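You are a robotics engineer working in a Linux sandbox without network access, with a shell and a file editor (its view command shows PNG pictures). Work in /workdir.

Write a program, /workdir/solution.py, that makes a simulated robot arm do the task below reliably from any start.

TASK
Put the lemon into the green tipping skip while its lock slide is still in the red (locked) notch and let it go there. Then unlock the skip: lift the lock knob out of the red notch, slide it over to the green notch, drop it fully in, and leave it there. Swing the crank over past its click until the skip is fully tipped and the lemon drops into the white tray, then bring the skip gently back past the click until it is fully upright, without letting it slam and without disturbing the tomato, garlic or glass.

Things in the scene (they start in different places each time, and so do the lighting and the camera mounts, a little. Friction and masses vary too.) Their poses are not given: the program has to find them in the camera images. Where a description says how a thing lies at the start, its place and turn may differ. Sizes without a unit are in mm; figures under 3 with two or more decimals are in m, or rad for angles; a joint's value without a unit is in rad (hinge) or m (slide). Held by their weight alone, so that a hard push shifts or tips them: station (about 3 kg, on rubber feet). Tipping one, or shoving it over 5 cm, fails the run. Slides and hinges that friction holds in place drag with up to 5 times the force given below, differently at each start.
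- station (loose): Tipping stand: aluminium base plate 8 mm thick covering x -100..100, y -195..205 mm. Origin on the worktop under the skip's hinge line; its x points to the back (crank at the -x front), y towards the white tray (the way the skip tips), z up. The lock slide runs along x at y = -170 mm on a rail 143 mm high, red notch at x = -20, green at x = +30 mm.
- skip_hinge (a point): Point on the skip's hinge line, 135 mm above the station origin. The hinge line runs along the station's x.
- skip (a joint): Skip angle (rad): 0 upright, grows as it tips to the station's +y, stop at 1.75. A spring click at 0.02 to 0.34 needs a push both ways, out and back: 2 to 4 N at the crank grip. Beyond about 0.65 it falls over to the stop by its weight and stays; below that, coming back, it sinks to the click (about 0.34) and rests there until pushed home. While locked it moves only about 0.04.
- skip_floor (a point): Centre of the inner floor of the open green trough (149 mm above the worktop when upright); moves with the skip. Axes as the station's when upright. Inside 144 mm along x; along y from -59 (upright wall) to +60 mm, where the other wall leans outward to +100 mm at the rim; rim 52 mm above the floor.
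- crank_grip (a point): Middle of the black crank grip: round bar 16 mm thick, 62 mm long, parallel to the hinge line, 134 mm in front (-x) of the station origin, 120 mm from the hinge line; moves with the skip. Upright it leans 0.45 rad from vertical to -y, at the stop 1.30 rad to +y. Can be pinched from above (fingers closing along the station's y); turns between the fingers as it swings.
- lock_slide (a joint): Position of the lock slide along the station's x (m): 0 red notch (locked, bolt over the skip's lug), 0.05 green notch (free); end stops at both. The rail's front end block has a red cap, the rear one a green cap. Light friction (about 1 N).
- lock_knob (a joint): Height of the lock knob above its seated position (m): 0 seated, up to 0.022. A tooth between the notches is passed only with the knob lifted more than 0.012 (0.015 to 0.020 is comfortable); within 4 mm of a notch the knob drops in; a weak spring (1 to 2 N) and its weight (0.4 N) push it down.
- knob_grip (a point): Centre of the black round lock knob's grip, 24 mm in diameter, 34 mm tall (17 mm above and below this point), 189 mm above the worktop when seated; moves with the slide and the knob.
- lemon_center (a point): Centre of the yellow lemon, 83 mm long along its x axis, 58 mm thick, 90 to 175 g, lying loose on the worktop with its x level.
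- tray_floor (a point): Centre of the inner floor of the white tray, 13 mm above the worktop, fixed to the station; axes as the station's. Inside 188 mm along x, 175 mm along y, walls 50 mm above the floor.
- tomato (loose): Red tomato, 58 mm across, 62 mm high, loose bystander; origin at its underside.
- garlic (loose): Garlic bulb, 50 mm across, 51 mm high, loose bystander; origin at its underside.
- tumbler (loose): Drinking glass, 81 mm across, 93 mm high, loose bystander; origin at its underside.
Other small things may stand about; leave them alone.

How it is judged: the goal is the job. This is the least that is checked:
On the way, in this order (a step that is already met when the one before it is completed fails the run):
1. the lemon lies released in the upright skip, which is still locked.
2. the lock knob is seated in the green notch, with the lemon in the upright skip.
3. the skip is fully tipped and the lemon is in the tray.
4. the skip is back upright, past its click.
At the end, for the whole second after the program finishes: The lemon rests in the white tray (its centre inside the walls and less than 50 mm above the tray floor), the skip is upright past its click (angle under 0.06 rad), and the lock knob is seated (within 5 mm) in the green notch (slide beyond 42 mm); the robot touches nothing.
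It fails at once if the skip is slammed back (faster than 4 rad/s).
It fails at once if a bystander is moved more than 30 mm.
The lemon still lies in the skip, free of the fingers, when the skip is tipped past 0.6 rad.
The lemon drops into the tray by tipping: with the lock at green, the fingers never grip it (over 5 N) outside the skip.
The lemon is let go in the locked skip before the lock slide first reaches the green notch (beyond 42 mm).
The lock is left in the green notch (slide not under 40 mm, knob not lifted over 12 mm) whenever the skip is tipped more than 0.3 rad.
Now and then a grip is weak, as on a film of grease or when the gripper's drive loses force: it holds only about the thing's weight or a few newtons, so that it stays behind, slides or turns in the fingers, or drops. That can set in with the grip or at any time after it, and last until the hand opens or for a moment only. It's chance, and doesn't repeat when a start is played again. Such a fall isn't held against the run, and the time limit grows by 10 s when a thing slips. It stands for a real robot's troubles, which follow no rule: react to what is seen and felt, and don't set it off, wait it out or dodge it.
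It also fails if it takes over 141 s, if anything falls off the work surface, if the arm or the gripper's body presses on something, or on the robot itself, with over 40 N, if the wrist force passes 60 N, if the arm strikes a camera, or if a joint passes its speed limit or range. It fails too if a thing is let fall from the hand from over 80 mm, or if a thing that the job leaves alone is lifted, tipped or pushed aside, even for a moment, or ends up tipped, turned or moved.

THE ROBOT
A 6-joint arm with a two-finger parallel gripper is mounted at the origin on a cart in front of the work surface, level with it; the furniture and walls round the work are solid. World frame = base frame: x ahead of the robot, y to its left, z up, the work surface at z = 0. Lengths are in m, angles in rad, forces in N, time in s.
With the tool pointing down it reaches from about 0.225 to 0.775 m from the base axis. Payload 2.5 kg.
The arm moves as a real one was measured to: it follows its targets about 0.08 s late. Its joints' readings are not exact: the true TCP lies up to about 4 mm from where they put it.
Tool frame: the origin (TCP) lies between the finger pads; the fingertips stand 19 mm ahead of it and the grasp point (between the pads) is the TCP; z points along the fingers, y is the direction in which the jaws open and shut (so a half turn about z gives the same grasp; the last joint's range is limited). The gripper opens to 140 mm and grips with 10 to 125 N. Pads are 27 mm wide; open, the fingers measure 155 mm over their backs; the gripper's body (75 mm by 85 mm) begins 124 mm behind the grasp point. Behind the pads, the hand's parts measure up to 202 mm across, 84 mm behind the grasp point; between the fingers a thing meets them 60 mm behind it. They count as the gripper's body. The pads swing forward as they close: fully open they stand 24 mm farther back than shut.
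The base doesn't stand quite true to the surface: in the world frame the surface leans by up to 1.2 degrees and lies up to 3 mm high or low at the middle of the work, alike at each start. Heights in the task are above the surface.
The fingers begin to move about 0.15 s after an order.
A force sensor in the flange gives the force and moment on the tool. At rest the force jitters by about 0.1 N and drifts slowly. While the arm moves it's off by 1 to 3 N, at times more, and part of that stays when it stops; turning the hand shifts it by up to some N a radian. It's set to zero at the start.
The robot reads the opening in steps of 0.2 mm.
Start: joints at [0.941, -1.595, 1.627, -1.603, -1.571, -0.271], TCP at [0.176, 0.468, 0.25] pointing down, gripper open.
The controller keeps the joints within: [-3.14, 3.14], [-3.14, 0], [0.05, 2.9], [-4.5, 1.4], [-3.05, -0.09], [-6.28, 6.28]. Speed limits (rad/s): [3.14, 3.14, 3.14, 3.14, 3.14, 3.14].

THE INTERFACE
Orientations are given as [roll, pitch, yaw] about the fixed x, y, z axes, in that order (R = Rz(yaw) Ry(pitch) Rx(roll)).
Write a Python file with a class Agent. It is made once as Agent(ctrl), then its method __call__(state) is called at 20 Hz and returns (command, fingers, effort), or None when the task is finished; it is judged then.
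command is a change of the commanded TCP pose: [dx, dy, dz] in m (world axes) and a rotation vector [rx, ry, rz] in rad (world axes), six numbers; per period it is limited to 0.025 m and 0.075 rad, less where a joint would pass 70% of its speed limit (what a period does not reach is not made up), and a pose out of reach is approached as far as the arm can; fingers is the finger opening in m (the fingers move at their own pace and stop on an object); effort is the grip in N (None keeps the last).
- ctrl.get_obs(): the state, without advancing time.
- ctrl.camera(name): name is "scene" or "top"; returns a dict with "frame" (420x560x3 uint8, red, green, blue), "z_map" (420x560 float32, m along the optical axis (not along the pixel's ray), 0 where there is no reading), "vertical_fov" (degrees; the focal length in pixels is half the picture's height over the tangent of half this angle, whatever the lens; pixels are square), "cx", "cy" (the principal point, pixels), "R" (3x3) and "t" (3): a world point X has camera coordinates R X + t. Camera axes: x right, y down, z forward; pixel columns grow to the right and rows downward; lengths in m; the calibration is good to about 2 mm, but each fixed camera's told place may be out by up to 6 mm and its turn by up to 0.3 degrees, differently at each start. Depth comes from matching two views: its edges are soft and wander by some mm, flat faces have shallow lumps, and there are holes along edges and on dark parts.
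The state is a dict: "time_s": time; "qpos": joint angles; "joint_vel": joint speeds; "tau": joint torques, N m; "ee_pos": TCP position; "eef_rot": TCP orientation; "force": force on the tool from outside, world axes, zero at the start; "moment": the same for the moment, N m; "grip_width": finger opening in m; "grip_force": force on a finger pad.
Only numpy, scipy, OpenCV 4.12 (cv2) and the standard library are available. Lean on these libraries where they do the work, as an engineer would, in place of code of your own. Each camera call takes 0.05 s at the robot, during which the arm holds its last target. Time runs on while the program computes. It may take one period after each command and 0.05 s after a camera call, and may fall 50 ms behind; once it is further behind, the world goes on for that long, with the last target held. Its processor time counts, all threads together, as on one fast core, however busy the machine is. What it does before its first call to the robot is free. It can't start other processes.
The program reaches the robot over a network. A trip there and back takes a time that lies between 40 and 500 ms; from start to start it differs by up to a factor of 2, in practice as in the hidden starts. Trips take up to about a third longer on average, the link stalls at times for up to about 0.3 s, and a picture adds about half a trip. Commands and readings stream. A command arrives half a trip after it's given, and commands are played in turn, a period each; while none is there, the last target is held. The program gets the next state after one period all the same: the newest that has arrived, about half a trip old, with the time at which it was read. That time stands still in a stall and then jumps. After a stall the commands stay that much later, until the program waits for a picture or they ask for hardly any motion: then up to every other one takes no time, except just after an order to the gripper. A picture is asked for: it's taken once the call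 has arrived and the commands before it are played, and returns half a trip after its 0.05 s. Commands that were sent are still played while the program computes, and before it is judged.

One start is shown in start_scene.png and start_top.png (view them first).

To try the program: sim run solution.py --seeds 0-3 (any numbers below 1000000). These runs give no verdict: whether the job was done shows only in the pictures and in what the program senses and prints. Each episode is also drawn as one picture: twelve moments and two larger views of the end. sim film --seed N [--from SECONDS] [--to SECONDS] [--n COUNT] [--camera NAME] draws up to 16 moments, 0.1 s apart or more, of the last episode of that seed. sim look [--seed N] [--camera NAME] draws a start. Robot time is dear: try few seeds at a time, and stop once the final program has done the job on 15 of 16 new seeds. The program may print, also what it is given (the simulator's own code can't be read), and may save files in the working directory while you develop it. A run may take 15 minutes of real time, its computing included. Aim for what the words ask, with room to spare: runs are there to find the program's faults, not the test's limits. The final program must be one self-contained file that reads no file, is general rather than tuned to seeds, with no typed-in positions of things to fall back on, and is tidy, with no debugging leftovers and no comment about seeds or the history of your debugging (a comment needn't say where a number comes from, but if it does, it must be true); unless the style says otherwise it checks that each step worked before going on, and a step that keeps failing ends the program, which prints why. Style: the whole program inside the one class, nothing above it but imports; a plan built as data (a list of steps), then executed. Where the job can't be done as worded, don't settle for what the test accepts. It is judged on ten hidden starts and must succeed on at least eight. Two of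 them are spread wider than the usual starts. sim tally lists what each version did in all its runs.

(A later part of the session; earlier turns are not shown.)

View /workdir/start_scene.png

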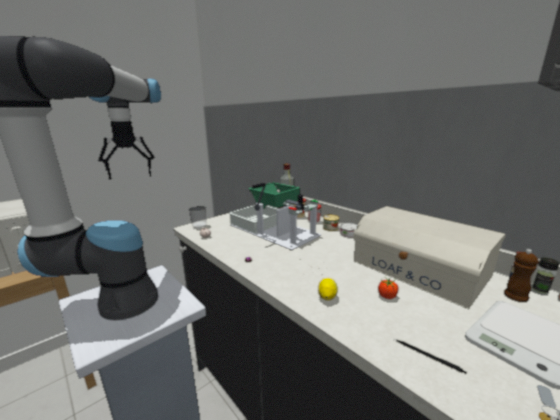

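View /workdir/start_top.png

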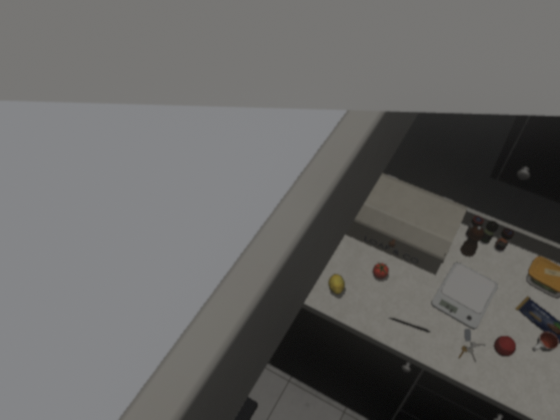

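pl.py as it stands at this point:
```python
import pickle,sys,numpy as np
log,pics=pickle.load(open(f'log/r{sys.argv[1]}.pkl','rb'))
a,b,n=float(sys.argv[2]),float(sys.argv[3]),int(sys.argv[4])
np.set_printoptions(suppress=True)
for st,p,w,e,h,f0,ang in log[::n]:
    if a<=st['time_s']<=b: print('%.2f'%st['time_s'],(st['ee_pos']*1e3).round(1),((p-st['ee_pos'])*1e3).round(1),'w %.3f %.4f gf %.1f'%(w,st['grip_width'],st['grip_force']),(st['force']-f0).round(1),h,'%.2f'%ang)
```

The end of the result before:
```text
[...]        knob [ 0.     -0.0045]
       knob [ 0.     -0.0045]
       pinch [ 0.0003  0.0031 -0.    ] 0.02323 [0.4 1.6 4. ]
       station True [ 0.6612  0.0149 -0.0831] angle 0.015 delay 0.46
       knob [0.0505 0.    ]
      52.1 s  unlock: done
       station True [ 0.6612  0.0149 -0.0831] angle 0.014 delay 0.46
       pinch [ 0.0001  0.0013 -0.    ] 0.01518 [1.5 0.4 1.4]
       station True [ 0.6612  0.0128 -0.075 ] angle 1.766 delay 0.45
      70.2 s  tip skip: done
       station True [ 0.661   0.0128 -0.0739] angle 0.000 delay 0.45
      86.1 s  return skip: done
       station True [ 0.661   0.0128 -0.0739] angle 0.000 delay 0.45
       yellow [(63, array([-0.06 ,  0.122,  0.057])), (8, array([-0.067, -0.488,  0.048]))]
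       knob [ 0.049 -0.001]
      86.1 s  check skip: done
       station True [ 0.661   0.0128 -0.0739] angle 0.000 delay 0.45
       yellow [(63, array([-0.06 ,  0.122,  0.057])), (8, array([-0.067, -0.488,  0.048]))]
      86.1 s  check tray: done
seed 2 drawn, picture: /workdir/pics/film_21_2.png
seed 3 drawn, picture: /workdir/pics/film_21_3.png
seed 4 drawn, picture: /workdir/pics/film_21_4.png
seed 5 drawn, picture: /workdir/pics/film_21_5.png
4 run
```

```bash
cd /workdir; python3 pl.py 5 54 80 8; python3 pl.py 5 14 17 6; python3 pl.py 5 24 29 6; cat > mont.py <<'E'
import pickle,sys,numpy as np,cv2
rows=[]
for k in sys.argv[1:]:
    log,pics=pickle.load(open(f'log/r{k}.pkl','rb'))
    pics=pics[2::2][-5:]
    r=[]
    for t,d in pics:
        im=cv2.resize(d['frame'][150:290,210:360,::-1],None,fx=2.6,fy=2.6,interpolation=cv2.INTER_CUBIC);cv2.putText(im,'r%s %.0f'%(k,t),(3,14),0,.5,(0,255,255));r.append(im)
    rows.append(np.hstack(r))
cv2.imwrite('a.png',np.vstack(rows))
E
python3 mont.py 4 5 6 7
```

View /workdir/a.png

```text
54.18 [494.6  70.3 235.4] [-0.2  0.6 -0.2] w 0.000 0.0152 gf 14.8 [ 0.5 10.1  2.4] None 0.00
54.59 [494.6  70.8 235.5] [-0.2  0.  -0.2] w 0.000 0.0152 gf 14.7 [0.4 2.2 2.6] None 0.00
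54.98 [494.6  70.9 235.5] [-0.2  1.3  0.4] w 0.000 0.0152 gf 14.7 [0.4 0.9 2.8] crank 0.01
55.39 [494.6  71.  235.5] [-0.6 10.2  4. ] w 0.000 0.0152 gf 14.6 [ 1.2 -1.2  0.5] crank 0.09
55.77 [494.3  76.9 238.3] [-0.8 14.4  4.3] w 0.000 0.0152 gf 14.7 [ 1.  -6.1  0.1] crank 0.18
56.17 [494.   86.4 242.1] [-0.9 15.2  2.7] w 0.000 0.0152 gf 15.2 [-1.6 -7.   6.8] crank 0.27
56.57 [493.6  97.  244.6] [-0.9 15.1  1.5] w 0.000 0.0152 gf 15.0 [-0.6 -3.2  4.5] crank 0.36
56.98 [493.1 108.  246.1] [-0.7 11.4  0.3] w 0.000 0.0152 gf 15.1 [ 0.2 -3.5  4.1] crank 0.42
57.38 [492.8 117.4 246.9] [-0.7  9.1 -0.5] w 0.000 0.0152 gf 15.0 [ 1.  -2.2  2.2] crank 0.48
57.78 [492.6 121.7 246.9] [-1.1 20.4 -2.2] w 0.000 0.0152 gf 15.2 [ 0.5 -2.5  5.3] crank 0.61
58.18 [492.  136.4 245.9] [-1.1 20.8 -4.9] w 0.000 0.0152 gf 15.1 [ 0.4 -1.7  3.3] crank 0.74
58.58 [491.4 151.8 242.7] [-1.1 19.8 -7.5] w 0.000 0.0152 gf 15.1 [ 2.2 -1.9  2.6] crank 0.87
58.98 [490.9 166.5 237.8] [ -1.1  18.6 -10.1] w 0.000 0.0152 gf 15.0 [ 3.5 -1.   1.8] crank 1.01
59.39 [490.4 180.7 230.6] [ -1.1  16.9 -12.3] w 0.000 0.0152 gf 15.2 [ 3.2 -0.7  2.4] crank 1.14
59.75 [490.  192.3 222.9] [ -1.1  16.4 -15.4] w 0.000 0.0152 gf 15.2 [3.3 0.6 1.6] crank 1.27
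60.18 [489.6 204.9 211.7] [ -1.   13.3 -16.5] w 0.000 0.0152 gf 15.3 [5.  0.8 1.8] crank 1.40
60.58 [489.3 215.  200. ] [ -1.   11.1 -18.2] w 0.000 0.0152 gf 15.4 [4.7 1.4 2.8] crank 1.53
60.97 [489.  223.1 187.5] [ -0.9   8.9 -20. ] w 0.000 0.0152 gf 15.4 [4.9 1.5 2.6] crank 1.67
61.38 [488.9 230.1 172.9] [ -0.8   3.5 -10.4] w 0.000 0.0152 gf 15.4 [5.8 1.3 2.1] crank 1.71
61.77 [488.8 233.5 163. ] [-0.7  0.1 -0.6] w 0.000 0.0152 gf 15.4 [6.5 1.5 1.5] crank 1.71
62.18 [488.8 233.6 162.8] [-0.7  0.4 -1.5] w 0.000 0.0152 gf 15.4 [ 0.  -0.2 -0.1] crank 1.72
62.58 [488.8 233.7 162.5] [-0.7  0.3 -1.2] w 0.000 0.0152 gf 15.5 [-0.7 -0.5  1. ] crank 1.72
62.98 [488.8 233.9 161.6] [-0.7  0.1 -0.6] w 0.000 0.0152 gf 15.4 [-0.3 -0.3  0.1] crank 1.72
63.38 [488.8 233.9 161.6] [-0.7  0.4 -1.7] w 0.000 0.0152 gf 15.4 [-0.3 -0.4  0.5] crank 1.73
63.77 [488.8 234.3 160.4] [-0.7  0.1 -0.4] w 0.000 0.0152 gf 15.4 [-0.6 -0.7 -0. ] crank 1.73
64.17 [488.8 234.3 160.4] [-0.7  0.4 -1.6] w 0.000 0.0152 gf 15.4 [-0.3 -0.5 -0.1] crank 1.74
64.58 [488.8 234.5 159.7] [-0.7  0.2 -0.9] w 0.000 0.0152 gf 15.5 [-0.6 -0.7  0.5] crank 1.74
64.99 [488.8 234.6 159.1] [-0.7  0.2 -1.1] w 0.000 0.0152 gf 15.5 [-0.3 -0.4  0.5] crank 1.75
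65.38 [488.8 234.6 159.1] [-0.7  0.4 -1.6] w 0.000 0.0152 gf 15.5 [-1.  -0.3  1.8] crank 1.75
65.79 [488.8 234.8 158.7] [-0.8  0.2 -1.1] w 0.000 0.0152 gf 16.2 [-4.5 -0.9 11.6] crank 1.75
67.42 [488.8 234.8 158.7] [-0.7 -3.   9.6] w 0.000 0.0152 gf 16.2 [-4.7 -0.7 11.7] crank 1.66
67.82 [488.8 233.7 162.2] [-0.5 -8.5 21.2] w 0.000 0.0152 gf 15.3 [ 0.8 -0.5 -2.6] crank 1.52
68.22 [488.8 228.2 177.4] [ -0.2 -11.6  20.1] w 0.000 0.0152 gf 15.1 [ 0.5  0.8 -4.9] crank 1.38
68.66 [489.  219.9 193.1] [  0.  -13.8  17.1] w 0.000 0.0152 gf 15.1 [-1.   2.7 -4.5] crank 1.24
69.06 [489.2 210.3 206.4] [  0.2 -16.3  14.9] w 0.000 0.0152 gf 15.2 [-2.1  5.2 -0.7] crank 1.10
69.45 [489.5 199.1 217.9] [  0.4 -18.7  12.7] w 0.000 0.0152 gf 15.3 [-4.5  6.2  0.8] crank 0.96
69.85 [490.  186.1 228.1] [  0.6 -20.5   9.8] w 0.000 0.0152 gf 15.5 [-6.3  6.3  4.3] crank 0.82
70.26 [490.4 171.3 236.3] [  0.7 -21.4   6.7] w 0.000 0.0152 gf 15.2 [-6.1  4.8  3.4] crank 0.68
70.64 [491.  156.5 241.8] [  0.8 -22.8   4. ] w 0.000 0.0152 gf 15.2 [-6.8  4.3  2.6] crank 0.54
71.03 [491.5 140.8 245.3] [  0.8 -18.7   1.2] w 0.000 0.0152 gf 15.3 [-8.8  1.9  4.1] crank 0.44
71.43 [492.2 125.  246.7] [ 0.2 -6.2 -0.2] w 0.000 0.0152 gf 15.0 [-7.6  1.4  1.1] crank 0.41
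71.86 [492.4 121.  246.7] [ 0.4 -9.4 -0.6] w 0.000 0.0152 gf 15.3 [-8.3  1.5  3.2] crank 0.35
72.25 [492.6 114.4 246.5] [  0.4 -10.   -1.2] w 0.000 0.0152 gf 15.1 [-7.5  1.2  1.1] crank 0.29
72.65 [492.9 107.3 245.8] [ 0.4 -9.9 -1.8] w 0.000 0.0152 gf 15.3 [-7.9  1.8  3.2] crank 0.23
73.05 [493.2 100.2 244.8] [ 0.4 -9.8 -2.4] w 0.000 0.0152 gf 15.3 [-7.4  0.8  3.4] crank 0.17
73.45 [493.5  93.1 243.2] [ 0.4 -9.6 -2.9] w 0.000 0.0152 gf 15.1 [-7.1  0.1  0.7] crank 0.11
73.85 [493.8  86.  241.2] [ 0.4 -9.3 -3.4] w 0.000 0.0152 gf 15.1 [-6.5  0.7 -0. ] crank 0.05
74.25 [494.1  79.1 238.8] [ 0.2 -5.  -2.1] w 0.000 0.0152 gf 14.9 [-6.  -0.9 -1.1] crank 0.03
74.62 [494.3  74.6 236.9] [-0.  -0.5 -0.2] w 0.000 0.0152 gf 15.1 [-6.6 -0.6  1. ] crank 0.03
75.03 [494.3  74.3 236.8] [ 0.  -1.3 -0.6] w 0.000 0.0152 gf 15.1 [-0.1 -0.2 -0.2] crank 0.02
75.45 [494.3  73.9 236.6] [ 0.  -1.  -0.4] w 0.000 0.0152 gf 15.1 [ 0.2  0.3 -0.3] crank 0.02
75.86 [494.4  73.1 236.3] [ 0.  -0.6 -0.3] w 0.000 0.0152 gf 15.0 [-0.4  0.1 -0.6] crank 0.02
76.26 [494.4  73.1 236.3] [ 0.  -1.4 -0.6] w 0.000 0.0152 gf 15.0 [-0.5  0.3 -0.2] crank 0.01
76.65 [494.4  71.9 235.8] [-0.  -0.2 -0.1] w 0.000 0.0152 gf 15.0 [-0.5  0.2 -0.3] crank 0.01
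77.06 [494.4  71.9 235.8] [ 0.  -1.4 -0.7] w 0.000 0.0152 gf 15.0 [-0.2  0.  -0.5] crank -0.00
77.43 [494.4  71.1 235.3] [ 0.  -0.6 -0.3] w 0.000 0.0152 gf 15.2 [-0.9  0.3  0.4] crank -0.00
77.86 [494.5  70.8 235.3] [ 0.  -1.2 -0.6] w 0.000 0.0152 gf 15.1 [-0.9  0.9  0.5] crank -0.01
78.25 [494.5  70.7 235.2] [ 0.  -1.4 -0.7] w 0.000 0.0152 gf 15.3 [-1.8  2.6  2.5] crank -0.01
78.66 [494.5  70.4 235.1] [ 0.  -1.1 -0.6] w 0.035 0.0152 gf 15.7 [-3.4  7.3  7. ] crank -0.01
79.05 [494.5  70.4 235.1] [ 0.  -1.1 -0.6] w 0.035 0.0152 gf 15.7 [-3.6  7.3  7.1] crank -0.01
79.46 [494.5  69.3 234.5] [-0.   0.   0.4] w 0.035 0.0352 gf 0.0 [ 0.2 -0.4 -2. ] None -0.01
79.86 [494.5  69.3 234.5] [-0.2  0.5 35.7] w 0.035 0.0352 gf 0.0 [ 0.4 -0.4 -1.7] None -0.01
14.13 [ 523.6 -291.3   32.5] [ 0. -0. -0.] w 0.048 0.0920 gf 0.0 [0.1 0.6 0.1] None 0.00
14.44 [ 523.6 -291.3   32.5] [-0.  0. -0.] w 0.048 0.0920 gf 0.0 [0.2 0.7 0.1] None 0.00
14.73 [ 523.6 -291.3   32.5] [-0.  0. -0.] w 0.048 0.0860 gf 0.0 [0.2 0.7 0.1] None 0.00
15.02 [ 523.7 -291.3   32.7] [-0.   0.  -0.2] w 0.048 0.0564 gf 15.6 [-1.4  1.6  4.1] None 0.00
15.32 [ 523.7 -291.3   32.7] [-0.   0.   6.2] w 0.048 0.0564 gf 15.6 [-1.3  1.8  4. ] lemon 0.00
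15.62 [ 523.6 -291.3   32.9] [ 0.  -0.  20.1] w 0.048 0.0564 gf 16.1 [ 0.5  0.7 -0.6] lemon 0.00
15.93 [ 523.6 -291.2   41.4] [ 0.1 -0.1 16. ] w 0.048 0.0564 gf 16.1 [ 0.6 -0.3 -0.9] lemon 0.00
16.23 [ 523.6 -291.3   54.6] [-0.   0.   2.8] w 0.048 0.0564 gf 16.1 [ 0.3 -0.  -0.4] lemon 0.00
16.53 [ 523.6 -291.3   57.4] [ 0.  -0.   2.9] w 0.048 0.0564 gf 16.1 [ 0.1  0.  -1. ] lemon 0.00
16.82 [ 523.6 -291.3   57.4] [ 0. -0. 45.] w 0.048 0.0564 gf 16.1 [-0.2 -0.1 -0.9] lemon 0.00
24.11 [627.4 106.3 222.4] [ 0.   0.1 -9.3] w 0.048 0.0564 gf 16.2 [ 0.2  0.6 -0.2] lemon 0.00
24.42 [627.4 106.3 218.5] [ -0.    0.1 -13. ] w 0.048 0.0564 gf 16.2 [-0.1  0.8 -0.1] lemon 0.00
24.72 [627.4 106.3 211. ] [  0.    0.1 -13. ] w 0.048 0.0564 gf 16.2 [0.4 0.3 0.1] lemon 0.00
25.00 [627.4 106.3 204. ] [  0.    0.1 -13.4] w 0.048 0.0564 gf 16.2 [0.1 1.2 0.2] lemon 0.00
25.32 [627.4 106.3 196. ] [  0.    0.1 -12.9] w 0.048 0.0564 gf 16.2 [0.2 0.2 0.3] lemon 0.00
25.61 [627.4 106.3 189. ] [ 0.   0.1 -9.1] w 0.048 0.0564 gf 16.2 [ 0.1  0.3 -0.2] lemon 0.00
25.92 [627.4 106.3 181.8] [ 0.   0.1 -2. ] w 0.048 0.0564 gf 16.2 [0.3 0.5 0.4] None 0.00
26.21 [627.4 106.3 179.8] [ 0.   0.1 -0. ] w 0.076 0.0564 gf 16.2 [ 0.3  0.8 -0.1] None 0.00
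26.52 [627.4 106.3 179.9] [ 0.   0.1 -0. ] w 0.076 0.0564 gf 16.2 [ 0.1  0.8 -0.2] None 0.00
26.82 [627.4 106.3 179.9] [ 0.   0.1 -0.1] w 0.076 0.0642 gf 0.0 [0.4 0.8 0.7] None 0.00
27.11 [627.5 106.3 180. ] [-0.   0.1  1.7] w 0.076 0.0764 gf 0.0 [0.2 0.6 0.6] None 0.00
27.39 [627.5 106.3 180. ] [-0.2  0.5 29.1] w 0.076 0.0764 gf 0.0 [0.2 1.  0.6] None 0.00
27.68 [627.3 106.4 183.3] [-0.2  0.9 64.8] w 0.076 0.0764 gf 0.0 [ 0.1 -0.2  0.2] None 0.00
28.01 [627.3 106.8 217.4] [-0.4  1.  67.7] w 0.076 0.0764 gf 0.0 [ 0.3  0.5 -0.7] None 0.00
28.31 [627.1 107.4 256.5] [-0.3  0.6 39.9] w 0.076 0.0764 gf 0.0 [0.  0.9 0. ] None 0.00
28.59 [627.  107.8 288.9] [-0.2  0.2  7.5] w 0.076 0.0764 gf 0.0 [0.4 0.8 0.3] None 0.00
28.92 [626.9 107.9 296.5] [-0.1 -0.9 -0.1] w 0.050 0.0764 gf 0.0 [-0.   0.4  0.1] None 0.00
```

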